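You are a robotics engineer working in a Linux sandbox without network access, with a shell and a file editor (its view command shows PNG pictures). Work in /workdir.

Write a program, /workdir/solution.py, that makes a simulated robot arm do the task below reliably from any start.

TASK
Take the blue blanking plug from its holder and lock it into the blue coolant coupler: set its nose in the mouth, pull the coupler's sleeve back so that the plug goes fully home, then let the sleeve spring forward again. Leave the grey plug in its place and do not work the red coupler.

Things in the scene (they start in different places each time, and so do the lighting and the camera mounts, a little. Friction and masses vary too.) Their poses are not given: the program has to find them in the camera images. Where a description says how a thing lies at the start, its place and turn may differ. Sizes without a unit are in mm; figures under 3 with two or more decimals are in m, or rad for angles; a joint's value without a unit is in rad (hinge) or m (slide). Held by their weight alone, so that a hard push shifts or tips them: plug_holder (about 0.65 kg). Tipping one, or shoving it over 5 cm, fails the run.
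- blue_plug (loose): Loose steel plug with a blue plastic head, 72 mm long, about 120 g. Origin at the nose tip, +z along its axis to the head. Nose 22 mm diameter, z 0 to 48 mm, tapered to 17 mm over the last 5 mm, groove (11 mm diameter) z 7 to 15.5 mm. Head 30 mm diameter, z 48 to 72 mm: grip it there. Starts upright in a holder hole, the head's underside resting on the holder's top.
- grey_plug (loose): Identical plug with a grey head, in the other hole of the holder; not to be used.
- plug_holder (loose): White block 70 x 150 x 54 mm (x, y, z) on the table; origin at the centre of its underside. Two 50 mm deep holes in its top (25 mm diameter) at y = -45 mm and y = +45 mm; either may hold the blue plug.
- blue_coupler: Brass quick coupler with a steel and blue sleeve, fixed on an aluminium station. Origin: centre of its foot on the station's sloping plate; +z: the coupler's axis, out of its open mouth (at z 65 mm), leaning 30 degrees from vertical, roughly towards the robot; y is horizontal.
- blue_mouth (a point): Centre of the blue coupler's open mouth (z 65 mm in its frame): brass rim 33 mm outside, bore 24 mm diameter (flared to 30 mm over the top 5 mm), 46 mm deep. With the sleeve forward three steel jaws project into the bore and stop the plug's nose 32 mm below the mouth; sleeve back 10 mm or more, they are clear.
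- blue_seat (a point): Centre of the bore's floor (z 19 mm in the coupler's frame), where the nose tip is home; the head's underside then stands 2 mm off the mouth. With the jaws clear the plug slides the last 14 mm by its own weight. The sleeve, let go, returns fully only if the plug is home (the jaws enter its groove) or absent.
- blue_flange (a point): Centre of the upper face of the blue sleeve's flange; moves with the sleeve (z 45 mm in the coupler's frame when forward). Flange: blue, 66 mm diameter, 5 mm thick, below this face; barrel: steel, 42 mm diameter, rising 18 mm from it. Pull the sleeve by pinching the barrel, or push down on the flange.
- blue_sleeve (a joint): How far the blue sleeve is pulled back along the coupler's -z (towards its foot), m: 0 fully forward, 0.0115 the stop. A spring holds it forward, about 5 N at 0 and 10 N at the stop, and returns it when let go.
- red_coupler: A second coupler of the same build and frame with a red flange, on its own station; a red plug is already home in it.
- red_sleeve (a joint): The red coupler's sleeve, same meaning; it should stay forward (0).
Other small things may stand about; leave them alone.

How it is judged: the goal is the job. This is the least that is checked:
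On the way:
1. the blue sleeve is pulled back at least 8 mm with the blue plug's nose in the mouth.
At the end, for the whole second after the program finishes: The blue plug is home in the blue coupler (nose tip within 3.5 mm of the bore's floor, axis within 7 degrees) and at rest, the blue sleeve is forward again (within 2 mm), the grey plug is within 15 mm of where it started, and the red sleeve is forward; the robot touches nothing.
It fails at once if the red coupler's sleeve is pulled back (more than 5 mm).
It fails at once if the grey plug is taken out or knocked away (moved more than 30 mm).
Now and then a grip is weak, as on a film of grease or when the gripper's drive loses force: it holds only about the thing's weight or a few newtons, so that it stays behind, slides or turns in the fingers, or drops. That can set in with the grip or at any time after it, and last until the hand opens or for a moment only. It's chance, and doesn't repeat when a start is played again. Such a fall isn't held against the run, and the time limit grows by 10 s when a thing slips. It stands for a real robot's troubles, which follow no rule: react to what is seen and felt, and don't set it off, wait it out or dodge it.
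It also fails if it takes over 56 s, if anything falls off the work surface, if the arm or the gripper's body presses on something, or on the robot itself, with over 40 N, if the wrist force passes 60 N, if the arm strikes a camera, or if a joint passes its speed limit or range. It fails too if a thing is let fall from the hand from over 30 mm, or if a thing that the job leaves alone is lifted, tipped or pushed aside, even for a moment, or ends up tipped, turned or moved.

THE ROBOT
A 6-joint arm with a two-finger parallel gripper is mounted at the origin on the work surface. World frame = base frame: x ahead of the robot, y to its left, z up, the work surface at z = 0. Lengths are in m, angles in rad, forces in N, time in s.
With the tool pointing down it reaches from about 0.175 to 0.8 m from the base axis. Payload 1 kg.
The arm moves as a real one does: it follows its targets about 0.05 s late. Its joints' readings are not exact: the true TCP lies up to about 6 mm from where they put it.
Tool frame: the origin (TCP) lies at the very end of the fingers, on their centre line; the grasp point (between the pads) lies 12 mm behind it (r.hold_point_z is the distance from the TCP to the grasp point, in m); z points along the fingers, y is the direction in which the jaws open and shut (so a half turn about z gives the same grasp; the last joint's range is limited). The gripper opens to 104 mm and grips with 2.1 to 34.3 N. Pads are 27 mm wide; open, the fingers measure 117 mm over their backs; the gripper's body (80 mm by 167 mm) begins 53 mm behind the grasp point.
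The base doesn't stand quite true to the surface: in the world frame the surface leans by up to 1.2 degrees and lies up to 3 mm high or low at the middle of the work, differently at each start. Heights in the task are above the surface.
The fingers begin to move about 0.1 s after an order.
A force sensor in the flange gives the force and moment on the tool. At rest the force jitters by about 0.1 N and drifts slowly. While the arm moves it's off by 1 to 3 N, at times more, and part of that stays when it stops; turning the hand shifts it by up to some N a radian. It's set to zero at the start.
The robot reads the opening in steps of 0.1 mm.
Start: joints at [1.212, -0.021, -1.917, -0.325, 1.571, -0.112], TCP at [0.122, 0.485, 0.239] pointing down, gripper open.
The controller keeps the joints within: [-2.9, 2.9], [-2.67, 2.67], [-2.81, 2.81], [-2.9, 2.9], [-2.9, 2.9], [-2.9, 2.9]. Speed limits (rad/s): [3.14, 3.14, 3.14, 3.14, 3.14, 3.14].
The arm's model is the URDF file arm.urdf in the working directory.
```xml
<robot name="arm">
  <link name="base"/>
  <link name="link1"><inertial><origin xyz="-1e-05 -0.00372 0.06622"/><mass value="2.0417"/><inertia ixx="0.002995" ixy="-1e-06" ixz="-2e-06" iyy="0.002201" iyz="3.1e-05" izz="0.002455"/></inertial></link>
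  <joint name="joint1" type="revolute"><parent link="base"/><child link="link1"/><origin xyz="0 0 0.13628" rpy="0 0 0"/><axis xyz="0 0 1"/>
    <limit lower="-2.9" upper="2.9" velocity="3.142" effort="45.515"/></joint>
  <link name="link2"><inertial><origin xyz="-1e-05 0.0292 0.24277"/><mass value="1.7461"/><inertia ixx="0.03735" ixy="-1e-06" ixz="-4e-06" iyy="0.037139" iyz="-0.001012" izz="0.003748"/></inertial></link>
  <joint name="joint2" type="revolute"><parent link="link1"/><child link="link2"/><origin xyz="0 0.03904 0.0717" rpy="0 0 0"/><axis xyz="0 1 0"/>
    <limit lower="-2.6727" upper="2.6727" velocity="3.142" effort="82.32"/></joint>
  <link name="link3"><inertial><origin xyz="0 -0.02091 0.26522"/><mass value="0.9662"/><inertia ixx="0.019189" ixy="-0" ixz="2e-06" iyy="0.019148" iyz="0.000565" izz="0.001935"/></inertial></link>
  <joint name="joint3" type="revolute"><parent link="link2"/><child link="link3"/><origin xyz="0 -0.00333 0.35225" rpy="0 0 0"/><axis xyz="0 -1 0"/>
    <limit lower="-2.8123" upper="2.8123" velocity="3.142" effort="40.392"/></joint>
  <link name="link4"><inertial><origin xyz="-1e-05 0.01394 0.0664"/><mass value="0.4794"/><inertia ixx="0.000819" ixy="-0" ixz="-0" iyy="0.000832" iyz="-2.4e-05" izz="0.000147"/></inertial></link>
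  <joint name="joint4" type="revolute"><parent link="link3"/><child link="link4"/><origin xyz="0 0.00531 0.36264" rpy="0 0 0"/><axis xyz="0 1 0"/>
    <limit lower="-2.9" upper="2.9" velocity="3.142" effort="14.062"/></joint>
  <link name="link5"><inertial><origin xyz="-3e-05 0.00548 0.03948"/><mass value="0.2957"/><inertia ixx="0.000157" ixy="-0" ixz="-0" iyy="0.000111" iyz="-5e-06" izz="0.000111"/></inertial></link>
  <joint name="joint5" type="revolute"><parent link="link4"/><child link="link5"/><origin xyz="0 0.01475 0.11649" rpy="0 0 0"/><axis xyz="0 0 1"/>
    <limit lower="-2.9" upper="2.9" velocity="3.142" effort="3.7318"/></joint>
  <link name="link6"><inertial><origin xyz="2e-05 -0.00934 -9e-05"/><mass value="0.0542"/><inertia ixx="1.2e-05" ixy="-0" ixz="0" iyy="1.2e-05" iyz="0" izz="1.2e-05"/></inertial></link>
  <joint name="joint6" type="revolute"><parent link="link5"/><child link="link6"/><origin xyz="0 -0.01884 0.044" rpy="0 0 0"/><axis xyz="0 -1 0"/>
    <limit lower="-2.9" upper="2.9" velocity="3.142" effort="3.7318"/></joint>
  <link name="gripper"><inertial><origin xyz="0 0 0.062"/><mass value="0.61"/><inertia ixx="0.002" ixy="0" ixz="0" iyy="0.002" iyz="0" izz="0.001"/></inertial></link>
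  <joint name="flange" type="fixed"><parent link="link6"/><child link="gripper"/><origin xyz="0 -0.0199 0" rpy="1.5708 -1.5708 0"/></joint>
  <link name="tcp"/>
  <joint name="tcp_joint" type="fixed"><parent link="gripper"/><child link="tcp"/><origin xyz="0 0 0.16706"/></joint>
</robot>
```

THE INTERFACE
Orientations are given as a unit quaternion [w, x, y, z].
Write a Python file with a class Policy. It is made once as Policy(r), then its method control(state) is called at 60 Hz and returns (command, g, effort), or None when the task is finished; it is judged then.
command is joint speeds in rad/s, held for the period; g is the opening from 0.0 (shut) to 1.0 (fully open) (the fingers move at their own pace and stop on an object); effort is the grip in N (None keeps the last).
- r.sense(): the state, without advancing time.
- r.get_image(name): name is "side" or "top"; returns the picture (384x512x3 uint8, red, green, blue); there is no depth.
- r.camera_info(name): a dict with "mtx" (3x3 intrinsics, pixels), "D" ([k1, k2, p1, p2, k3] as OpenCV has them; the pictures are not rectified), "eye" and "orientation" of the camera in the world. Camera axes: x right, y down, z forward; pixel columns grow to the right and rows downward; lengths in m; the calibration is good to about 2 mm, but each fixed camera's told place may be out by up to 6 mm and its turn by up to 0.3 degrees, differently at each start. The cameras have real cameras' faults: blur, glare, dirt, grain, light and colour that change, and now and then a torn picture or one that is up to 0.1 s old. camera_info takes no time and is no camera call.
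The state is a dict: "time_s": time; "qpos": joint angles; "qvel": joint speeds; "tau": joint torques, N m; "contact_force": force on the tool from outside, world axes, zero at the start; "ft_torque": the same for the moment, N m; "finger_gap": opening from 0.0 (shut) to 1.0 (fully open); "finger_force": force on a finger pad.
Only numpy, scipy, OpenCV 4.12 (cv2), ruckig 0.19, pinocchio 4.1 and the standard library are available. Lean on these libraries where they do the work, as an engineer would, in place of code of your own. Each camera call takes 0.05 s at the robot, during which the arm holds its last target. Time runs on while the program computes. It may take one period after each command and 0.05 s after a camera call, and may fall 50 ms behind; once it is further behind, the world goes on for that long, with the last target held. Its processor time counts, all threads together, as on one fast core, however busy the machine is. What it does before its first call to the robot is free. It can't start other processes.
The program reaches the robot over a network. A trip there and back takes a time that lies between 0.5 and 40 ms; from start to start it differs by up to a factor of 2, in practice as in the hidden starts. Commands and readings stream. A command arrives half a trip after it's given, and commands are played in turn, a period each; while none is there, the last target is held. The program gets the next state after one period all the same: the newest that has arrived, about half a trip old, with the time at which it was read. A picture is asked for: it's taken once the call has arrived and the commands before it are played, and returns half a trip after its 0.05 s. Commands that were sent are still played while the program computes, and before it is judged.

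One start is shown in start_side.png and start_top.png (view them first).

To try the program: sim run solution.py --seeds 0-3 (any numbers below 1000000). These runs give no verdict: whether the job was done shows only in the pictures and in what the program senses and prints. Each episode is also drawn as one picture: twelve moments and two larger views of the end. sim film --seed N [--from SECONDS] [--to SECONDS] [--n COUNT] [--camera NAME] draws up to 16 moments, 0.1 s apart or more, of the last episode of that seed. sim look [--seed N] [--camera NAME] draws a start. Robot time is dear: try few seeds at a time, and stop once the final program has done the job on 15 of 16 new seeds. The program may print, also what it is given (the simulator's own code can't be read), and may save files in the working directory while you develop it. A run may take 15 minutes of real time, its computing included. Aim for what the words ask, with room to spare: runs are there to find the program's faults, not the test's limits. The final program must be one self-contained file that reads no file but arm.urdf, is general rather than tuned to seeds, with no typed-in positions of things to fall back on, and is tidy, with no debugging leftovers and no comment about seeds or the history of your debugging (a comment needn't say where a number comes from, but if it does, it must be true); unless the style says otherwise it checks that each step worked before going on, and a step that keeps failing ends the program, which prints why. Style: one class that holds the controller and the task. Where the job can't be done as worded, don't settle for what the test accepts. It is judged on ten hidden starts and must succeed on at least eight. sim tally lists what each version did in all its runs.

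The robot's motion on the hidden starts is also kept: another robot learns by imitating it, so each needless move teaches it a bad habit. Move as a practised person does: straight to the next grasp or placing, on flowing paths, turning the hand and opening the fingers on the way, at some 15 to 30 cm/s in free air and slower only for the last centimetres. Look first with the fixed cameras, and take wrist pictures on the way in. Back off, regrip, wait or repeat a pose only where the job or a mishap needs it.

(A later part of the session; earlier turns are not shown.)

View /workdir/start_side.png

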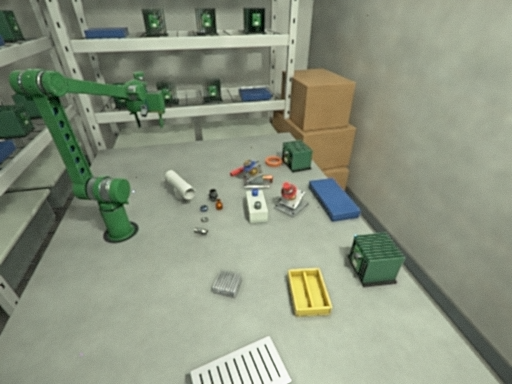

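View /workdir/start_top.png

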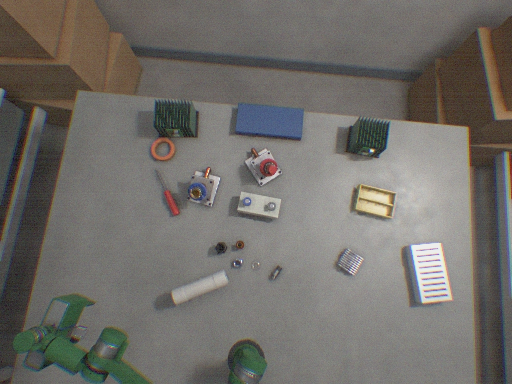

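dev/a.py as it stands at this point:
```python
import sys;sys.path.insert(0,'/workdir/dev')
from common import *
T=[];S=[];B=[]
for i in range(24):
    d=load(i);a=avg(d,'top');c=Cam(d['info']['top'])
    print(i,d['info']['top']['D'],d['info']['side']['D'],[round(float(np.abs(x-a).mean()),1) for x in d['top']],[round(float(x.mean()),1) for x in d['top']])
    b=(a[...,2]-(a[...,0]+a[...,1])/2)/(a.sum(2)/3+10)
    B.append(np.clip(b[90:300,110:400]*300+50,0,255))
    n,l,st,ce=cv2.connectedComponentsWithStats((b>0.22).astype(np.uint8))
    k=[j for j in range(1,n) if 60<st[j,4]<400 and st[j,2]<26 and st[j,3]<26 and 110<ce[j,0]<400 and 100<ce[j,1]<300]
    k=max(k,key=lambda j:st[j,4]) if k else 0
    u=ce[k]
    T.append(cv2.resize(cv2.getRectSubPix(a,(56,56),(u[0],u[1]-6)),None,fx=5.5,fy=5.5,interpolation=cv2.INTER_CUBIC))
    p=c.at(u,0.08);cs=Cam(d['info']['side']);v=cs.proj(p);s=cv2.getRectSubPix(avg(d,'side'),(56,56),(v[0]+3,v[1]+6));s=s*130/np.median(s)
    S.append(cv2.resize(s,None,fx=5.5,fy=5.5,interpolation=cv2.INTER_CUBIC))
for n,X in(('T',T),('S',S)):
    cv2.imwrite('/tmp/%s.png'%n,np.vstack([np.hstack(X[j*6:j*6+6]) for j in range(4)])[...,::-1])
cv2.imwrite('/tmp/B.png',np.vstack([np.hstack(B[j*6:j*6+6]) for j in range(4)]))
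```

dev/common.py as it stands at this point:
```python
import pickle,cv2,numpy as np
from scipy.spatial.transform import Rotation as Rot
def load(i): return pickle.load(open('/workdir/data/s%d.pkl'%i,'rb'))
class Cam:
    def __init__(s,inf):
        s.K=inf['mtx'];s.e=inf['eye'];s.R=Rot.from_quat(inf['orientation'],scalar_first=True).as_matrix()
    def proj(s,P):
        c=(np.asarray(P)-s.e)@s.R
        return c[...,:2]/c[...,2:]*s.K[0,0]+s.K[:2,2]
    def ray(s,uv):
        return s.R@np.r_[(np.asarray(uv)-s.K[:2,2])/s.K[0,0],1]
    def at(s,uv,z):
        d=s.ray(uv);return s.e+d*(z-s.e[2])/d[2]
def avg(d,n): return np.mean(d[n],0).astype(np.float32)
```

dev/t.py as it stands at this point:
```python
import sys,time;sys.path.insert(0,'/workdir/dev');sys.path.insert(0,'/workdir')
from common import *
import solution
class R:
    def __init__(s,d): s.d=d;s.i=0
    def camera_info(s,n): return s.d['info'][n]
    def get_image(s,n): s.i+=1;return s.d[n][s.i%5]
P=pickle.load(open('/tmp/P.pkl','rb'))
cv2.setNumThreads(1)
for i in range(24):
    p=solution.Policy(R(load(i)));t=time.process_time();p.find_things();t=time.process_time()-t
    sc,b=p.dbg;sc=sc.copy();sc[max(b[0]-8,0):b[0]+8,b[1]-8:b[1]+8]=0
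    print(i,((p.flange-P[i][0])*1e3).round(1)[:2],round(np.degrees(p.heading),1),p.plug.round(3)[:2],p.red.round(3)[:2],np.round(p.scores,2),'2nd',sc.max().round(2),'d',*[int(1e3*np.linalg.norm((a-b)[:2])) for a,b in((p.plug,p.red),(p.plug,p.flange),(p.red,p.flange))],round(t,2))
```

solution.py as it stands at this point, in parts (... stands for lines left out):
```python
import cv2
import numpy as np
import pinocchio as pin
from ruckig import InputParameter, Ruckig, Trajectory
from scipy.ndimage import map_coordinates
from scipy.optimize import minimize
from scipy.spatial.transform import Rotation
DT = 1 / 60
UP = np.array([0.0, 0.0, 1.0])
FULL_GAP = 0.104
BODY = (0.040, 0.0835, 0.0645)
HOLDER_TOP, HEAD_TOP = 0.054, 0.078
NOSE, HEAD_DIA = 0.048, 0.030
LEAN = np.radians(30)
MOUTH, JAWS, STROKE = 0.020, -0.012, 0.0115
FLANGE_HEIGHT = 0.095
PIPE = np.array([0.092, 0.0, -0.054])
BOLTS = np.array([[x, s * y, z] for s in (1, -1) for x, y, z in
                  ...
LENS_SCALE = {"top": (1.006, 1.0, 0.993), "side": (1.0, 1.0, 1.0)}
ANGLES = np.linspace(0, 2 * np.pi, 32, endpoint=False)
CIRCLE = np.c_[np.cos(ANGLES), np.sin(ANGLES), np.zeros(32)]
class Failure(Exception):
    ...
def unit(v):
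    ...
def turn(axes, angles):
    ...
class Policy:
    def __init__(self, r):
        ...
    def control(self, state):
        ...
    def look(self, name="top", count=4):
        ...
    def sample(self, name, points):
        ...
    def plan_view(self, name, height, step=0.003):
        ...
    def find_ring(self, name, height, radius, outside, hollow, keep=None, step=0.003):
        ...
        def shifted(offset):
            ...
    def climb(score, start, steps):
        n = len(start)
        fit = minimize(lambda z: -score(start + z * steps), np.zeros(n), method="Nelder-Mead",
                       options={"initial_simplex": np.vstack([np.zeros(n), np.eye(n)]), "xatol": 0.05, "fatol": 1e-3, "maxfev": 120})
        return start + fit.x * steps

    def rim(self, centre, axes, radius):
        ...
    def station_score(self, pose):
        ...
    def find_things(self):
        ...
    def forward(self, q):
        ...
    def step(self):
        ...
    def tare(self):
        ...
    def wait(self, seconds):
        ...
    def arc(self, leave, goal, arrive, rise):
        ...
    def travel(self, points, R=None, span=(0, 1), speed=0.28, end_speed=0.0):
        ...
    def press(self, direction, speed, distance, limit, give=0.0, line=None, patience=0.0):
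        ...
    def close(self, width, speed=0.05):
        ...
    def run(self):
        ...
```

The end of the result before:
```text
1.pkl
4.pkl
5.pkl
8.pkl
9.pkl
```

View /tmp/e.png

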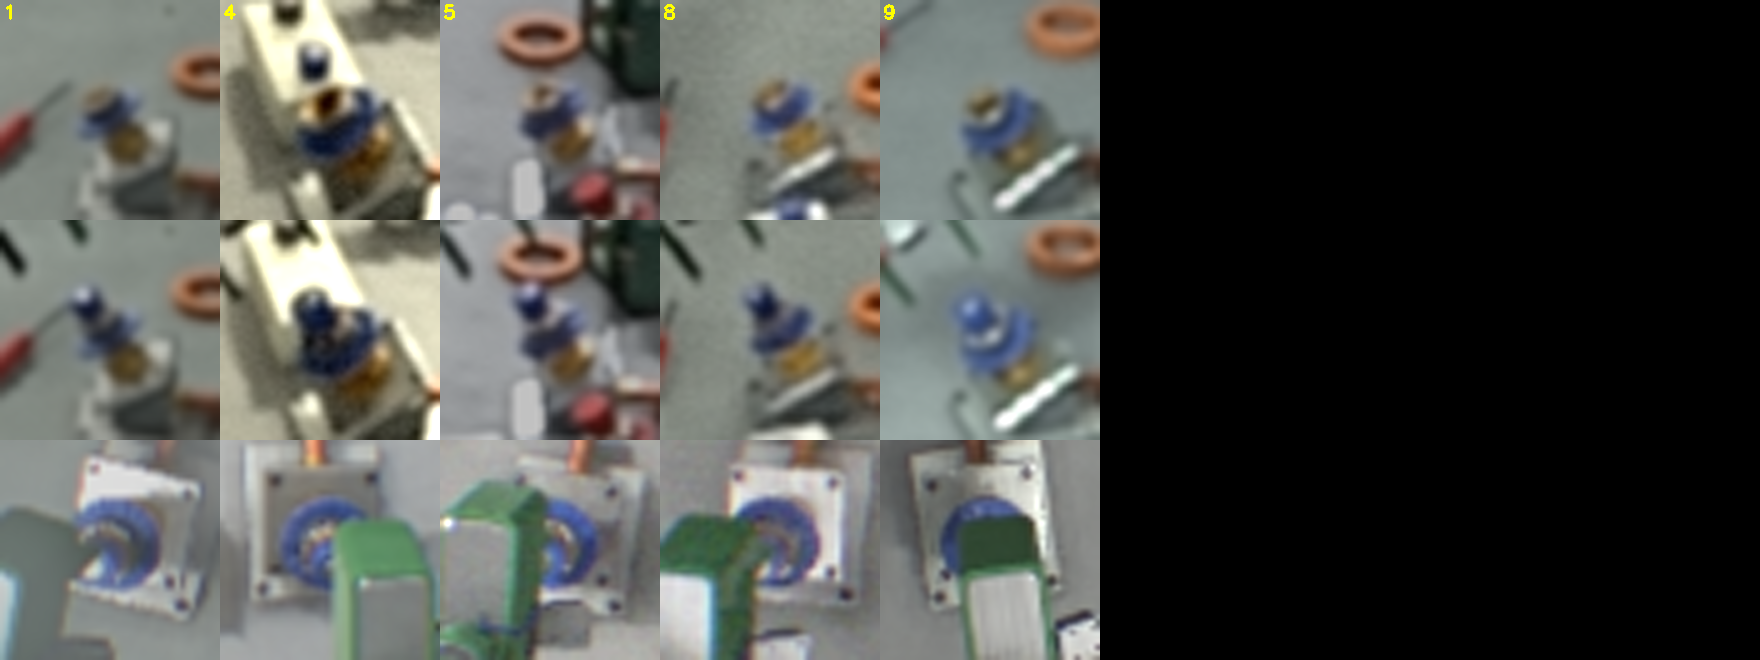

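```bash
cd /workdir; cp solution.py dev/v2.py; cat > solution.py <<'E'
"""Lock the blue blanking plug into the blue coolant coupler.

The top camera finds the things.  Gripping the plug shows by touch how far camera and arm
disagree, and that offset is carried over to the coupler, where the plug is fed in under force
control.  The hand then lets go, pinches the sleeve's barrel, and feels the sleeve go back to its
stop and come fully forward again.  Lengths are in m, angles in rad, forces in N.
"""
import cv2
import numpy as np
import pinocchio as pin
from ruckig import InputParameter, Ruckig, Trajectory
from scipy.ndimage import map_coordinates
from scipy.optimize import minimize
from scipy.spatial.transform import Rotation

DT = 1 / 60
UP = np.array([0.0, 0.0, 1.0])
ANGLES = np.linspace(0, 2 * np.pi, 32, endpoint=False)
CIRCLE = np.c_[np.cos(ANGLES), np.sin(ANGLES), np.zeros(32)]

# The hand.  Boxes are (centre, half size) in the tool frame.
FULL_GAP, WORK_GAP, GRIP = 0.104, 0.056, 34.0
FIRM = 12.0                 # least pad force of a sound grip
PAD_LEVER = 0.155           # from the force sensor to the pads
PAD_HALF_WIDTH = 0.0135
BODY = ([0, 0, -0.116], [0.040, 0.0835, 0.0515])
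FINGERS = ([0, 0, -0.032], [PAD_HALF_WIDTH, WORK_GAP / 2 + 0.008, 0.032])
DOWN = np.array([[0, 1, 0], [1, 0, 0], [0, 0, -1.0]])   # pointing down, jaws along x

# Plug and holder.
HEAD_WIDTH, HEAD_LENGTH, TIP_TO_HEAD = 0.030, 0.024, 0.060      # the last to the head's centre
LYING_SLOPE, LYING_HEIGHT = np.radians(5), 0.016                # of its axis and its head's centre
HOLDER_TOP, HOLDER_HALF, HOLE_OFFSET = 0.054, np.array([0.075, 0.035, 0.0]), 0.045

# The coupler; heights along its axis count from the flange's upper face.
LEAN = np.radians(30)
FOOT, JAWS, PINCH, MOUTH, PLUG_TOP = -0.045, -0.012, 0.008, 0.020, 0.046
FLANGE_RADIUS, BARREL_WIDTH, STROKE = 0.033, 0.042, 0.0115

# The station's build, measured in pictures and by touch: the flange's height over the table, and
# the copper pipe and the dark bolts from the flange (x level and away from the lean, z up).
FLANGE_HEIGHT = 0.098
PIPE = np.array([0.092, 0.0, -0.054])
BOLTS = np.array([[x, side * y, z] for side in (1, -1) for x, y, z in
                  ((0.049, 0.034, -0.012), (-0.0095, 0.034, -0.048), (-0.020, 0.042, -0.080))])

# The top camera's lens draws red larger and blue smaller than green (measured in its pictures).
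COLOUR_SCALE = (1.006, 1.0, 0.993)


class Failure(Exception):
    """The job cannot go on."""


class Slip(Exception):
    """The plug is no longer held firmly."""


def unit(v):
    return v / np.linalg.norm(v)


def across(v, direction):
    """The part of v at right angles to a unit direction."""
    return v - (v @ direction) * direction


def yaw(angle):
    return pin.rpy.rpyToMatrix(0, 0, angle)


def leaning(heading):
    """The axes of a coupler whose station points along heading."""
    return pin.rpy.rpyToMatrix(0, -LEAN, heading)


def lattice(xs, ys, z):
    return np.stack(np.broadcast_arrays(np.asarray(xs)[:, None], np.asarray(ys), z), -1)


def climb(score, start, steps):
    """The local maximum of score near start."""
    n = len(start)
    options = {"initial_simplex": np.vstack([np.zeros(n), np.eye(n)]), "xatol": 0.05, "fatol": 1e-3, "maxfev": 120}
    fit = minimize(lambda z: -score(start + z * steps), np.zeros(n), method="Nelder-Mead", options=options)
    return start + fit.x * steps


class Policy:
    def __init__(self, r):
        self.r = r
        self.model = pin.buildModelFromUrdf("arm.urdf")
        self.data = self.model.createData()
        self.frame = self.model.getFrameId("tcp")
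        self.limits = self.model.upperPositionLimit - 0.05
        self.opening = WORK_GAP
        self.wrench, self.mean_wrench, self.bias = np.zeros((3, 6))
        self.shift = np.zeros(3)    # where the arm finds a thing, less where the camera sees it
        self.tip = None             # the held plug's nose tip in the tool frame
        self.task = self.job()

    def control(self, state):
        self.state = state
        try:
            return next(self.task, None)
        except Failure as reason:
            print("Stopped:", reason)
            return None

    # ------------------------------------------------------------------ the task

    def job(self):
        self.q = self.state["qpos"].copy()
        self.p, self.R = self.start = self.forward(self.q)
        self.survey()
        plug = (self.head, UP, HOLDER_TOP)      # head's centre, axis, height of what it rests on
        for _ in range(4):
            flange, sure = self.flange + self.shift, False
            if plug is not None:
                try:
                    hand = yield from self.pick(*plug)
                    flange, sure = yield from self.insert(hand)
                except Slip:
                    plug = yield from self.recover(plug)
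                    continue
            yield from self.work_sleeve(flange, sure)
            yield from self.withdraw()
            self.look(3)
            if self.plug_in_mouth():
                print("Done: the plug is in the coupler and the sleeve came fully forward.")
                return
            print("The coupler is empty.")
            plug = yield from self.search()
        raise Failure("the plug keeps getting lost")

    def pick(self, head, along, surface):
        """Grip the plug's head.  Returns the hand's orientation for the coupler."""
        upright = along[2] > 0.9
        grasp, R, R_insert = self.plan_grasp(head + self.shift, along, surface + self.shift[2])
        self.opening = WORK_GAP
        yield from self.fly(grasp + 0.012 * UP, R, arrive=0.03 * UP, end_speed=0.03)
        self.tare()
        if not (yield from self.press(-UP, 0.03, 0.032, 5, line=grasp)):
            raise Failure("the fingertips found no surface beside the plug")
        rise = self.tcp[2] - grasp[2]
        self.opening = HEAD_WIDTH + 0.02
        yield from self.move([np.r_[self.p[:2], self.tcp[2] + 0.001]], limit=np.inf)
        centre = yield from self.pinch(HEAD_WIDTH)
        if centre is None:
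            raise Slip
        felt = head + self.shift + rise * UP
        if upright:
            felt += ((centre - felt) @ R[:, 1]) * R[:, 1]
            self.shift = felt - head
        self.tip = R.T @ (felt - TIP_TO_HEAD * along - self.tcp) * [1, 0, 1]
        return R_insert

    def insert(self, R):
        """Carry the plug over and feed its nose in as far as the jaws.

        Returns the flange's centre as felt, and whether its place along the axis can be trusted."""
        axis = self.axis
        entry = self.flange + self.shift + MOUTH * axis - R @ self.tip
        yield from self.fly(entry + 0.014 * axis, R, leave=0.052 * UP, arrive=0.012 * axis, end_speed=0.035)
        yield from self.press(-axis, 0.035, 0.005, 12, line=entry)
        self.tare()
        sideways = np.array([R[:, 1], np.cross(axis, R[:, 1]), axis])
        rings = [np.c_[np.cos(a), np.sin(a), 0 * a] * radius for radius, a in
                 ((0.008, np.arange(6) * np.pi / 3), (0.015, np.arange(8) * np.pi / 4))]
        aim, confined = entry, False
        for offset in np.vstack(rings) @ sideways:
            if not (yield from self.press(-axis, 0.035, 0.07, 8, give=0.004, line=aim, patience=0.08)):
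                raise Failure("the plug met nothing at the coupler")
            if self.gap < HEAD_WIDTH - 0.004:
                raise Failure("the plug was pushed back through the fingers")
            depth = (entry - self.tcp) @ axis
            if depth > 0.022 or confined:
                sure = abs(depth - (MOUTH - JAWS)) < 0.007
                flange = self.tcp + R @ self.tip + (-JAWS if sure else depth - MOUTH) * axis
                return flange, sure
            # Short of the jaws: either on the rim, or in the bore with the plug slid out in the
            # fingers.  A step aside tells which, and is the next try if the nose is free.
            print("The nose stopped short; feeling for the bore.")
            yield from self.move([self.p + 0.007 * axis], limit=np.inf)
            self.tare()
            aim = entry + offset
            confined = not (yield from self.move([self.p + across(aim - self.p, axis)], speed=0.03, limit=6))
            if confined:
                aim = None
        raise Failure("the nose did not find the mouth")

    def work_sleeve(self, flange, sure):
        """Let the plug go, pull the sleeve back by its barrel and follow it forward again."""
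        axis = self.axis
        self.tip, self.opening = None, WORK_GAP
        yield from self.wait(0.15)
        if self.R[:, 2] @ axis > -0.99 or np.linalg.norm(self.p - flange) > 0.08:
            bottom = flange + (PINCH - STROKE) * axis
            (_, R), = self.choose([[(bottom, leaning(self.heading) @ hand)] for hand in self.hands()], "the sleeve")
            yield from self.fly(flange + 0.04 * axis, R, leave=-0.03 * self.R[:, 2], arrive=0.035 * axis)
            sure = False
        for _ in range(4):
            if not sure:
                yield from self.move([flange + 0.014 * axis], speed=0.08)
                self.tare()
                if not (yield from self.press(-axis, 0.025, 0.035, 4.5, line=flange)):
                    raise Failure("the fingertips did not find the flange")
                flange = flange + ((self.tcp - flange) @ axis) * axis
            yield from self.move([flange + PINCH * axis], speed=0.1)
            centre = yield from self.pinch(BARREL_WIDTH)
            worked = centre is not None and (yield from self.stroke())
            self.opening = WORK_GAP
            yield from self.wait(0.15)
            if worked:
                return
            print("The sleeve did not make its full stroke; gripping it again.")
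            sure = False
        raise Failure("the sleeve does not go fully back and forward")

    def stroke(self):
        """Take the pinched sleeve to its stop and back.  True if it went all the way each time."""
        for direction, limit, pause in ((-self.axis, 22, 0.2), (self.axis, 1, 0)):
            start = self.tcp
            yield from self.press(direction, 0.035, STROKE - 0.004, limit, give=0.002)
            stopped = yield from self.press(direction, 0.012, 0.007, limit, give=0.002)
            if not stopped or abs((self.tcp - start) @ direction - STROKE) > 0.0015:
                return False
            yield from self.wait(pause)     # the plug slides home
        return True

    def withdraw(self):
        """Off the plug and back towards the base, which frees the camera's view of the coupler."""
        clear = self.p + 0.045 * self.axis
        corner = clear + 0.05 * self.axis
        goal = corner + 0.08 * unit(across(self.axis, UP))
        if not (yield from self.move(self.curve(clear, corner, corner, goal))):
            raise Failure("the hand ran into something as it left the coupler")

    def recover(self, plug):
        """React to a weak or lost grip.  Returns the plug's place, or None if it is in the coupler."""
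        head, along, _ = plug
        rest = head + self.shift
        in_hole = along[2] > 0.9 and self.tcp[2] < rest[2] + 0.055 and np.linalg.norm((self.tcp - rest)[:2]) < 0.015
        held, self.tip = self.gap > HEAD_WIDTH / 2, None
        print("The grip on the plug is weak." if held else "The plug is not in the fingers.")
        yield from self.halt()
        if held and self.p[2] > rest[2]:
            yield from self.move([np.r_[self.p[:2], rest[2] - 0.005]], speed=0.06, limit=8)
        self.opening = WORK_GAP
        yield from self.wait(0.25)
        if held or (in_hole and self.shift.any()):
            return plug
        return (yield from self.search())

    def search(self):
        """Stand clear and look for the plug.  Returns its place, or None if it is in the coupler."""
        tucked = 0.27 * unit(across(self.p, UP)) + 0.24 * UP
        for p, R in ((tucked, yaw(self.heading) @ DOWN), self.start):
            yield from self.fly(p, R, leave=-0.03 * self.R[:, 2])
            yield from self.wait(0.2)
            self.look()
            if self.plug_in_mouth():
                return None
            head = self.fit_head(self.head)
            if np.linalg.norm(head - self.head) < 0.01 and self.head_score(head) > 0.5 * self.head_contrast:
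                return head, UP, HOLDER_TOP
            lying = self.find_lying_plug()
            if lying is not None:
                return lying
        raise Failure("the plug fell and cannot be seen")

    # ------------------------------------------------------------------ seeing

    def look(self, count=4):
        """Merge some top pictures into colour maps, in units of the table's brightness."""
        info = self.r.camera_info("top")
        shots = np.array([self.r.get_image("top") for _ in range(count)])
        image = (shots.sum(0, dtype=np.float32) - shots.max(0) - shots.min(0)) / (count - 2)
        self.eye = info["eye"]
        self.projection = info["mtx"] @ Rotation.from_quat(info["orientation"], scalar_first=True).as_matrix().T
        h, w = image.shape[:2]
        colours = []
        for channel, scale in zip(cv2.split(cv2.undistort(image, info["mtx"], info["D"])), COLOUR_SCALE):
            warp = np.c_[scale * np.eye(2), (1 - scale) * info["mtx"][:2, 2]]
            channel = cv2.warpAffine(channel, warp, (w, h), flags=cv2.INTER_CUBIC | cv2.WARP_INVERSE_MAP)
            colours.append(channel / np.median(channel[h // 4:-h // 4:3, w // 4:-w // 4:3]))
        red, green, blue = colours
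        self.maps = {"blue": blue - (red + green) / 2, "red": red - green - 2 * np.maximum(green - blue, 0),
                     "copper": red - blue, "light": (red + green + blue) / 3}

    def sample(self, name, points):
        u, v, w = np.moveaxis((points - self.eye) @ self.projection.T, -1, 0)
        return map_coordinates(self.maps[name], [v / w, u / w], order=1, mode="nearest")

    def plan_view(self, name, height, step):
        """A map seen from straight above, over the level ground that the arm reaches."""
        grid = lattice(np.arange(0.1, 0.82, step), np.arange(-0.6, 0.6, step), height)
        to_image = self.projection @ np.c_[[0, step, 0], [step, 0, 0], grid[0, 0] - self.eye]
        flags = cv2.INTER_LINEAR | cv2.WARP_INVERSE_MAP
        return grid, cv2.warpPerspective(self.maps[name], to_image, grid.shape[1::-1], flags=flags)

    def rings(self, name, height, radius, outside, hollow, step=0.003):
        """The three likeliest centres of a coloured ring; hollow is the cost of colour at its centre."""
        grid, plan = self.plan_view(name, height, step)
        plan = cv2.GaussianBlur(plan, (0, 0), 0.7)

        def moved(offset):
            return cv2.warpAffine(plan, np.c_[np.eye(2), -offset[1::-1] / step], plan.shape[::-1])

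        spokes = np.array([moved(c * radius) - np.maximum(moved(c * outside), 0) for c in CIRCLE[::4]])
        score = 0.7 * spokes.mean(0) + 0.3 * spokes.min(0) - hollow * np.maximum(plan, 0)
        for _ in range(3):
            peak = cv2.minMaxLoc(score)[3]
            yield grid[peak[::-1]]
            cv2.circle(score, peak, round(0.045 / step), -1.0, -1)

    def rim(self, name, centre, axes, radius):
        """How much more colour there is just inside a circle than just outside it."""
        ring = CIRCLE @ axes.T
        inner, outer = self.sample(name, centre + np.array([ring * (radius - 0.003), ring * (radius + 0.003)]))
        return np.mean(inner - outer)

    def station_score(self, colour, pose):
        """How well flange, pipe and bolts match a station at pose (x, y, heading)."""
        centre, level, axes = np.r_[pose[:2], FLANGE_HEIGHT], yaw(pose[2]), leaning(pose[2])
        strip = PIPE + lattice([-0.012, -0.004, 0.004, 0.012], [-0.01, -0.003, 0, 0.003, 0.01], 0)
        pipe = self.sample("copper", centre + strip @ level.T).mean(0) @ [-0.5, 0.25, 0.5, 0.25, -0.5]
        spots = BOLTS[:, None] + np.vstack([np.zeros(3), 0.007 * CIRCLE[::4]])
        light = self.sample("light", centre + spots @ level.T)
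        bolts = np.mean(1 - light[:, 0] / (light[:, 1:].mean(1) + 0.01))
        return 2 * self.rim(colour, centre - 0.002 * axes[:, 2], axes, FLANGE_RADIUS) + pipe + 1.5 * bolts

    def find_station(self, colour, hollow):
        """Returns the flange's centre, the station's heading and the match."""
        def score(pose):
            return self.station_score(colour, pose)

        centre = next(self.rings(colour, FLANGE_HEIGHT, 0.027, 0.041, hollow))
        headings = np.arctan2(centre[1], centre[0]) + np.arange(-1.2, 1.2, 0.05)
        pose = max((np.r_[centre[:2], heading] for heading in headings), key=score)
        pose = climb(score, pose, np.array([0.002, 0.002, 0.03]))
        return np.r_[pose[:2], FLANGE_HEIGHT], pose[2], score(pose)

    def head_score(self, head):
        return self.rim("blue", head + 0.009 * UP, np.eye(3), HEAD_WIDTH / 2)

    def fit_head(self, head):
        return np.r_[climb(lambda xy: self.head_score(np.r_[xy, head[2]]), head[:2], 0.0015), head[2]]

    def fit_holder(self, head):
        """Returns the middle and the axes of the white top round a plug, and its contrast."""
        edge = np.linspace(-0.8, 0.8, 9)
        outline = np.vstack([lattice(edge, [-1, 1], 0).reshape(-1, 3), lattice([-1, 1], edge[::2], 0).reshape(-1, 3)])
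        bands = np.array([outline * (HOLDER_HALF + grow) for grow in (-0.006, 0.006)])
        fits = []
        for angle in np.arange(0, 2 * np.pi, 0.06):
            middle = np.r_[head[:2], HOLDER_TOP] + HOLE_OFFSET * yaw(angle)[:, 0]
            inner, outer = self.sample("light", middle + bands @ yaw(angle).T)
            fits.append((middle, yaw(angle), np.mean(np.clip(inner - outer, -0.3, 0.3))))
        return max(fits, key=lambda fit: fit[2])

    def survey(self):
        """Find the couplers, the plug and its holder, and note what the hand must keep clear of."""
        for count in (4, 8, 12):
            self.look(count)
            self.flange, self.heading, match = self.find_station("blue", 1.0)
            red_flange, red_heading, red_match = self.find_station("red", -0.3)
            heads = [self.fit_head(ring - 0.009 * UP) for ring in
                     self.rings("blue", HOLDER_TOP + HEAD_LENGTH - 0.003, 0.0115, 0.022, 0.3)]
            fits = [(head, self.head_score(head), *self.fit_holder(head)) for head in heads]
            self.head, self.head_contrast, middle, axes, white = max(fits, key=lambda fit: fit[1] * fit[4])
            if min(match, red_match) > 0.5 and self.head_contrast > 0.06 and white > 0.05:
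                break
        else:
            raise Failure("the couplers and the blue plug are not all to be seen")
        self.axis = leaning(self.heading)[:, 2]
        self.holder, self.first_maps = (middle, axes), self.maps
        ring, span = CIRCLE[::2], np.linspace(-1, 1, 9)
        points = [middle + (lattice(span, span[::2], 0) * HOLDER_HALF) @ axes.T,
                  middle + HOLE_OFFSET * axes[:, 0] + HEAD_LENGTH * UP + ring * HEAD_WIDTH / 2]
        for flange, heading, top in ((self.flange, self.heading, MOUTH), (red_flange, red_heading, PLUG_TOP)):
            coupler = [ring * FLANGE_RADIUS, ring * 0.018 + top * UP, lattice(0.042 * span, 0.042 * span[::2], FOOT)]
            station = [PIPE + lattice(0.02 * span[::2], [-0.008, 0.008], 0.008),
                       lattice(0.028 + 0.06 * span, 0.05 * span, 0.012 - FLANGE_HEIGHT)]
            points += [flange + part @ leaning(heading).T for part in coupler]
            points += [flange + part @ yaw(heading).T for part in station]
        self.obstacles = np.vstack([part.reshape(-1, 3) for part in points])

    def plug_in_mouth(self):
        """An empty mouth shows brass; a plug in it hides that behind its blue head."""
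        disc = self.flange + MOUTH * self.axis + 0.008 * CIRCLE @ leaning(self.heading).T
        return self.sample("blue", disc).mean() > 0.03

    def find_lying_plug(self, step=0.003):
        """A fallen plug is a new patch of blue, with new parallel edges along its nose."""
        self.maps["new blue"] = self.maps["blue"] - np.maximum(self.first_maps["blue"], 0)
        change = self.maps["light"] - self.first_maps["light"]
        self.maps["change"] = change - cv2.GaussianBlur(change, (0, 0), 10)
        grid, plan = self.plan_view("new blue", LYING_HEIGHT, step)
        _, strength, _, peak = cv2.minMaxLoc(cv2.GaussianBlur(plan, (0, 0), 2))
        if strength < 0.4 * self.head_contrast:
            return None
        patch = grid[peak[::-1]] + lattice(*[np.linspace(-0.021, 0.021, 15)] * 2, 0).reshape(-1, 3)
        head = np.average(patch, axis=0, weights=np.clip(self.sample("new blue", patch) / strength - 0.3, 0, 0.4))
        middle, axes = self.holder
        raised = self.eye + (head - self.eye) * (1 - HOLDER_TOP / (self.eye[2] - head[2]))
        surface = HOLDER_TOP if np.all(np.abs((raised - middle) @ axes)[:2] < HOLDER_HALF[:2]) else 0.0
        head = raised if surface else head
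        nose = lattice(np.linspace(0.016, 0.054, 12), np.linspace(-0.015, 0.015, 11), -0.003)

        def edges(angle):
            return np.abs(np.diff(self.sample("change", head + nose @ yaw(angle).T).mean(0))).sum()

        towards_tip = yaw(max(np.arange(0, 2 * np.pi, 0.04), key=edges))[:, 0]
        return head, np.sin(LYING_SLOPE) * UP - np.cos(LYING_SLOPE) * towards_tip, surface

    # ------------------------------------------------------------------ planning

    def forward(self, q):
        pin.framesForwardKinematics(self.model, self.data, q)
        pose = self.data.oMf[self.frame]
        return pose.translation.copy(), pose.rotation.copy()

    def inverse(self, q, p, R):
        """Joint angles near q for the pose, and the error left before the last iteration."""
        for _ in range(4):
            here, facing = self.forward(q)
            J = pin.computeFrameJacobian(self.model, self.data, q, self.frame, pin.LOCAL_WORLD_ALIGNED)
            error = np.r_[p - here, pin.log3(R @ facing.T)]
            q = q + J.T @ np.linalg.solve(J @ J.T + 1e-5 * np.eye(6), error)
        return q, np.linalg.norm(error)

    def reachable(self, poses):
        q = self.q
        for p, R in poses:
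            p0, R0 = self.forward(q)
            for k in np.linspace(0.1, 1, 10):
                q, error = self.inverse(q, p0 + k * (p - p0), pin.exp3(k * pin.log3(R @ R0.T)) @ R0)
                if error > 0.002 or np.any(np.abs(q) > self.limits - 0.05):
                    return False
        return True

    def room(self, p, R, box, above=-np.inf):
        """Distance from a box of the hand to the nearest obstacle higher than above."""
        points = self.obstacles + self.shift
        beyond = np.abs((points[points[:, 2] > above] - p) @ R - box[0]) - box[1]
        return np.linalg.norm(np.maximum(beyond, 0), axis=1).min()

    def choose(self, options, what, surface=None):
        """The first list of poses that leaves ample room, or else the roomiest, within reach."""
        def room(poses):
            rooms = [self.room(p, R, BODY) for p, R in poses]
            if surface is not None:
                rooms.append(3 * self.room(*poses[0], FINGERS, surface + 0.005))
            return min(0.015, *rooms)

        for poses in sorted(options, key=room, reverse=True):
            if room(poses) > 0 and self.reachable(poses):
                return poses
        raise Failure(f"there is no clear way to reach {what}")

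    @staticmethod
    def hands():
        """Downward orientations, best first: jaws in the plane of the lean cradle a leaning plug."""
        return [yaw(angle) @ DOWN for angle in sorted(np.radians(np.arange(-180, 180, 15)), key=abs)]

    def plan_grasp(self, head, along, surface):
        """Returns the TCP as the fingertips meet the surface, and the hand there and at the coupler."""
        flange, options = self.flange + self.shift, []
        if along[2] > 0.9:
            # The same turn of the hand at both ends lets an unfelt offset across the pads cancel.
            for hand in self.hands():
                options.append([(np.r_[head[:2], surface], yaw(self.heading) @ hand),
                                (flange + (PINCH - STROKE) * self.axis, leaning(self.heading) @ hand)])
        else:
            # Tilted towards the nose, the hand stays near upright when the plug is in the coupler.
            side = unit(np.cross(UP, along))
            plug_axes = np.c_[np.cross(side, along), side, along]
            for tilt in np.radians([40, 30, 20, 10, 0]):
                for half_turn in (0, np.pi):
                    R = pin.exp3(side * tilt) @ yaw(np.arctan2(side[1], side[0]) + half_turn) @ DOWN
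                    grasp = np.r_[(head + self.r.hold_point_z * R[:, 2])[:2], surface + PAD_HALF_WIDTH * np.sin(tilt)]
                    for spin in np.radians([180, 150, 210, 120, 240]):
                        carry = leaning(self.heading) @ yaw(spin) @ plug_axes.T
                        seated = flange + (JAWS + TIP_TO_HEAD) * self.axis + carry @ (grasp - head)
                        options.append([(grasp, R), (seated, carry @ R)])
        (grasp, R), (_, R_insert) = self.choose(options, "the plug", surface)
        return grasp, R, R_insert

    @staticmethod
    def curve(a, b, c, d):
        u = np.linspace(0, 1, 120)[:, None]
        return (1 - u) ** 3 * a + 3 * u * (1 - u) ** 2 * b + 3 * u ** 2 * (1 - u) * c + u ** 3 * d

    def path_room(self, path, R):
        """The least room of hand and plug along an arc, away from its two ends."""
        swing, rooms = pin.log3(R @ self.R.T), [np.inf]
        for k, p in zip(np.linspace(0, 1, len(path))[::5], path[::5]):
            if np.linalg.norm((path[[0, -1]] - p)[:, :2], axis=1).min() > 0.03:
                hand = pin.exp3(swing * k * k * (3 - 2 * k)) @ self.R
                boxes = [BODY, FINGERS] if self.tip is None else [BODY, FINGERS, (self.tip, 0.015)]
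                rooms += [self.room(p, hand, box) for box in boxes]
        return min(rooms)

    # ------------------------------------------------------------------ moving

    def step(self):
        """Send one period's command towards the pose (p, R) and take in the next readings."""
        q, _ = self.inverse(self.q, self.p, self.R)
        speed = (np.clip(q, -self.limits, self.limits) - self.q) / DT
        self.speed = speed / max(1, np.abs(speed).max() / 2.2)
        self.q = self.q + self.speed * DT
        yield self.speed, self.opening / FULL_GAP, GRIP
        self.tcp = self.forward(self.state["qpos"])[0]
        self.gap = self.state["finger_gap"] * FULL_GAP
        wrench = np.r_[self.state["contact_force"], self.state["ft_torque"]]
        self.wrench += 0.6 * (wrench - self.wrench)
        self.mean_wrench += 0.15 * (wrench - self.mean_wrench)
        self.force, self.moment = np.split(self.wrench - self.bias, 2)
        if self.tip is not None:
            # A grip that fades just after the lift can still be set down; later it is best carried on.
            fading = self.state["finger_force"] < FIRM / 2 and self.tcp[2] < self.grip_height + 0.02
            if fading or self.gap < HEAD_WIDTH / 2:
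                raise Slip

    def tare(self):
        self.bias = self.mean_wrench.copy()
        self.force, self.moment = np.zeros((2, 3))

    def wait(self, seconds):
        for _ in range(round(seconds / DT)):
            yield from self.step()

    def halt(self):
        speed = self.speed
        for share in np.linspace(1, 0, 2 + int(10 * np.abs(speed).max()))[1:]:
            self.p, self.R = self.forward(self.q + share * speed * DT)
            yield from self.step()

    def move(self, points, R=None, straight=(0, 0), speed=0.28, end_speed=0.0, limit=20):
        """Follow a path, turning to R between its straight ends.  False if a force stopped it."""
        path = np.array([self.p, *points])
        length = np.r_[0, np.cumsum(np.linalg.norm(np.diff(path, axis=0), axis=1))]
        turning = max(length[-1] - sum(straight), 1e-6)
        R0, swing = self.R, np.zeros(3) if R is None else pin.log3(R @ self.R.T)
        goal, timing = InputParameter(1), Trajectory(1)
        goal.target_position, goal.target_velocity = [length[-1]], [end_speed]
        goal.max_velocity = [max(end_speed, min(speed, 0.8 * turning / (np.linalg.norm(swing) + 1e-9)), 0.005)]
        goal.max_acceleration, goal.max_jerk = [0.7], [5.0]
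        Ruckig(1).calculate(goal, timing)
        for t in np.linspace(0, timing.duration, int(timing.duration / DT) + 2)[1:]:
            s = timing.at_time(t)[0][0]
            k = np.clip((s - straight[0]) / turning, 0, 1)
            self.p = np.array([np.interp(s, length, x) for x in path.T])
            self.R = pin.exp3(swing * k * k * (3 - 2 * k)) @ R0
            yield from self.step()
            if np.linalg.norm(self.force) > limit:
                yield from self.halt()
                return False
        return True

    def fly(self, goal, R, leave=np.zeros(3), arrive=np.zeros(3), end_speed=0.0):
        """One arc to goal with straight ends along leave and arrive, as low as the obstacles allow."""
        a, d = self.p + leave, goal + arrive
        reach = np.linalg.norm((d - a)[:2])
        if reach < 0.015 and np.linalg.norm(pin.log3(R @ self.R.T)) < 0.1:
            arrived = yield from self.move([goal], R, speed=0.12, end_speed=end_speed * (self.p[2] > goal[2] + 0.005))
        else:
            for extra in np.arange(0, 0.16, 0.03):
                handle = np.clip(0.3 * reach, 0.04, 0.14)
                b = a + (unit(leave) * (handle + max(d[2] - a[2], 0) / 2) if leave.any() else (d - a) * [0.4, 0.4, 0])
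                c = d + (unit(arrive) * handle if arrive.any() else (a - d) * [0.4, 0.4, 0])
                path = self.curve(a, b + extra * UP, c + extra * (unit(arrive) if arrive.any() else UP), d)
                if self.path_room(path, R) > 0.012:
                    break
            straight = (np.linalg.norm(leave), np.linalg.norm(arrive))
            arrived = yield from self.move([*path, goal], R, straight, end_speed=end_speed)
        if not arrived and np.linalg.norm(self.p - goal) > 0.02:
            raise Failure("the hand ran into something")

    def press(self, direction, speed, distance, limit, give=0.0, line=None, patience=0.02):
        """Creep along direction until stopped by about limit (True) or distance is used up (False).

        Until first contact the TCP is steered onto the line through the given point.  After it the
        hand yields sideways at give (m/s per N), and a side force buys time to slide off a slope."""
        start, furthest, stalled = self.tcp, -np.inf, 0.0
        while (gone := (self.tcp - start) @ direction) < distance:
            load, side = -self.force @ direction, across(self.force, direction)
            side_load = np.linalg.norm(side)
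            if gone > furthest + 0.0005 and (give or load < 0.6 * limit):
                furthest, stalled = gone, 0.0
            if load > 0.6 * limit:
                stalled += DT
                if stalled > patience * (1 + min(side_load, 6) * (patience > 0.05)):
                    return True
            if np.linalg.norm(self.force) > 2.5:
                line = None
            velocity = direction * speed * np.clip(1.6 * (1 - load / limit), -0.5, 1)
            velocity += give * side * max(0, 1 - 0.8 / (side_load + 1e-9))
            if line is not None:
                velocity += 4 * across(line - self.tcp, direction)
            self.p = self.p + velocity * DT
            yield from self.step()
        return False

    def pinch(self, width):
        """Close on a round thing, centring on it once a finger touches rather than shoving it.

        Returns its centre as felt, or None if the grip is weak or not of this width."""
        jaws, centre, remaining = self.R[:, 1], None, 0.0
        for tick in range(round(1.0 / DT)):
            self.opening = max(self.opening - 0.05 * DT, 0)
            push = -self.moment @ self.R[:, 0] / PAD_LEVER      # far less noisy than the force
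            if tick == 6:
                self.tare()
            elif tick > 6 and centre is None and abs(push) > 0.7:
                remaining = np.sign(push) * max(self.gap - width + 0.0015, 0) / 2
                centre = self.tcp + remaining * jaws
            slide = np.clip(remaining, -0.04 * DT, 0.04 * DT)
            self.p, remaining = self.p + slide * jaws, remaining - slide
            yield from self.step()
            if self.state["finger_force"] > FIRM or self.gap < width - 0.004:
                break
        self.opening = 0.0
        yield from self.wait(0.08)
        self.grip_height = self.tcp[2]
        if self.state["finger_force"] < FIRM or abs(self.gap - width) > 0.004:
            return None
        return self.tcp if centre is None else centre
E
cat > dev/t.py <<'E'
import sys,time;sys.path.insert(0,'/workdir/dev');sys.path.insert(0,'/workdir')
from common import *
from solution import *
class R:
    hold_point_z=.0115
    def __init__(s,d): s.d=d;s.i=0
    def camera_info(s,n): return s.d['info'][n]
    def get_image(s,n): s.i+=1;return s.d[n][s.i%5]
if __name__=='__main__':
 cv2.setNumThreads(1);T=[]
 for i in range(24):
    d=load(i);p=Policy(R(d));p.q=d['st']['qpos'];p.p,p.R=p.forward(p.q);t=time.process_time();p.survey();t1=time.process_time()-t
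    g,R1,R2=p.plan_grasp(p.head,UP,.054);t2=time.process_time()-t-t1
    others=[p.fit_head(r-.009*UP) for r in p.rings("blue",.075,.0115,.022,.3)]
    disc=p.flange+MOUTH*p.axis+.008*CIRCLE@leaning(p.heading).T
    print(i,p.r.i,np.round([p.find_station('blue',1)[2],p.find_station('red',-.3)[2]],2),[(round(float(p.head_score(h)),2),round(float(p.fit_holder(h)[2]),2)) for h in others],'mouth',p.sample('blue',disc).mean().round(2),'yaw',round(np.degrees(np.arctan2(R1[1,1],R1[0,1])-p.heading)),'room',int(1e3*p.room(g,R1,BODY)),int(1e3*p.room(p.flange,R2,BODY)),round(t1,2),round(t2,3))
    im=cv2.resize(d['top'][0],None,fx=2,fy=2);c=Cam(d['info']['top'])
    for u in c.proj(p.obstacles): cv2.circle(im,tuple((u*2+.5).round().astype(int)),0,(255,255,0),-1)
    T.append(im[200:500,260:760])
 cv2.imwrite('/tmp/o.png',np.vstack([np.hstack(T[j*4:j*4+4]) for j in range(6)])[...,::-1])
E
python dev/t.py
```

View /tmp/o.png

```text
0 4 [1.58 2.02] [(0.42, 0.3), (0.11, 0.01), (0.11, 0.02)] mouth -0.3 yaw 0 room 51 44 0.09 0.004
1 4 [1.12 1.82] [(0.25, 0.3), (0.11, 0.03), (0.1, 0.03)] mouth -0.21 yaw 0 room 48 44 0.08 0.004
2 4 [1.65 1.85] [(0.34, 0.3), (0.09, 0.07), (0.06, 0.05)] mouth -0.41 yaw 30 room 30 44 0.08 0.004
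3 4 [1.66 1.7 ] [(0.29, 0.3), (0.09, -0.01), (0.12, 0.07)] mouth -0.29 yaw 0 room 53 44 0.08 0.004
4 4 [1.79 1.64] [(0.38, 0.3), (0.1, 0.05), (0.1, 0.0)] mouth -0.34 yaw -30 room 29 40 0.08 0.004
5 4 [1.46 1.87] [(0.33, 0.3), (0.1, 0.03), (0.09, 0.04)] mouth -0.41 yaw 0 room 47 44 0.08 0.004
6 4 [1.47 1.91] [(0.29, 0.3), (0.16, 0.04), (0.1, 0.07)] mouth -0.38 yaw 0 room 52 44 0.08 0.004
7 4 [1.81 2.15] [(0.33, 0.3), (0.13, 0.06), (0.08, -0.02)] mouth -0.34 yaw 0 room 18 44 0.08 0.004
8 4 [1.63 2.08] [(0.35, 0.3), (0.09, 0.02), (0.11, 0.04)] mouth -0.25 yaw 0 room 40 44 0.08 0.004
9 4 [1.5 1.6] [(0.27, 0.28), (0.09, 0.04), (0.05, 0.06)] mouth -0.25 yaw 15 room 20 37 0.08 0.004
10 4 [1.17 1.67] [(0.37, 0.3), (0.1, 0.01), (0.11, 0.06)] mouth -0.4 yaw 0 room 52 44 0.08 0.004
11 4 [1.8  1.69] [(0.31, 0.3), (0.1, 0.05), (0.07, 0.04)] mouth -0.31 yaw 0 room 32 44 0.08 0.004
12 4 [1.1  1.12] [(0.23, 0.24), (0.06, 0.03), (0.04, 0.03)] mouth -0.17 yaw 0 room 42 44 0.09 0.005
13 4 [1.53 1.69] [(0.28, 0.3), (0.09, 0.07), (0.04, 0.02)] mouth -0.18 yaw 0 room 18 44 0.09 0.004
14 4 [1.47 1.81] [(0.3, 0.3), (0.09, -0.0), (0.07, 0.02)] mouth -0.14 yaw 0 room 52 44 0.09 0.005
15 4 [1.6  1.87] [(0.33, 0.3), (0.15, 0.07), (0.08, 0.02)] mouth -0.35 yaw 0 room 41 44 0.09 0.004
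16 4 [1.82 1.83] [(0.35, 0.3), (0.1, 0.01), (0.1, 0.05)] mouth -0.28 yaw 0 room 46 44 0.08 0.004
17 4 [1.53 1.87] [(0.36, 0.3), (0.1, 0.03), (0.08, 0.04)] mouth -0.31 yaw 0 room 53 44 0.09 0.005
18 4 [1.28 1.65] [(0.32, 0.3), (0.07, 0.01), (0.11, 0.03)] mouth -0.39 yaw -15 room 31 44 0.09 0.004
19 4 [1.74 1.92] [(0.29, 0.3), (0.11, 0.06), (0.09, 0.03)] mouth -0.28 yaw 0 room 52 44 0.09 0.004
20 4 [1.24 2.1 ] [(0.36, 0.3), (0.07, 0.06), (0.09, 0.02)] mouth -0.3 yaw 0 room 53 44 0.09 0.004
21 4 [1.79 1.91] [(0.24, 0.3), (0.15, 0.08), (0.04, 0.02)] mouth -0.34 yaw 0 room 42 44 0.09 0.004
22 4 [1.83 2.3 ] [(0.38, 0.3), (0.09, -0.0), (0.13, 0.03)] mouth -0.42 yaw 0 room 43 44 0.09 0.005
23 4 [1.86 1.88] [(0.32, 0.3), (0.1, 0.08), (0.09, 0.02)] mouth -0.29 yaw 0 room 52 44 0.09 0.005
```

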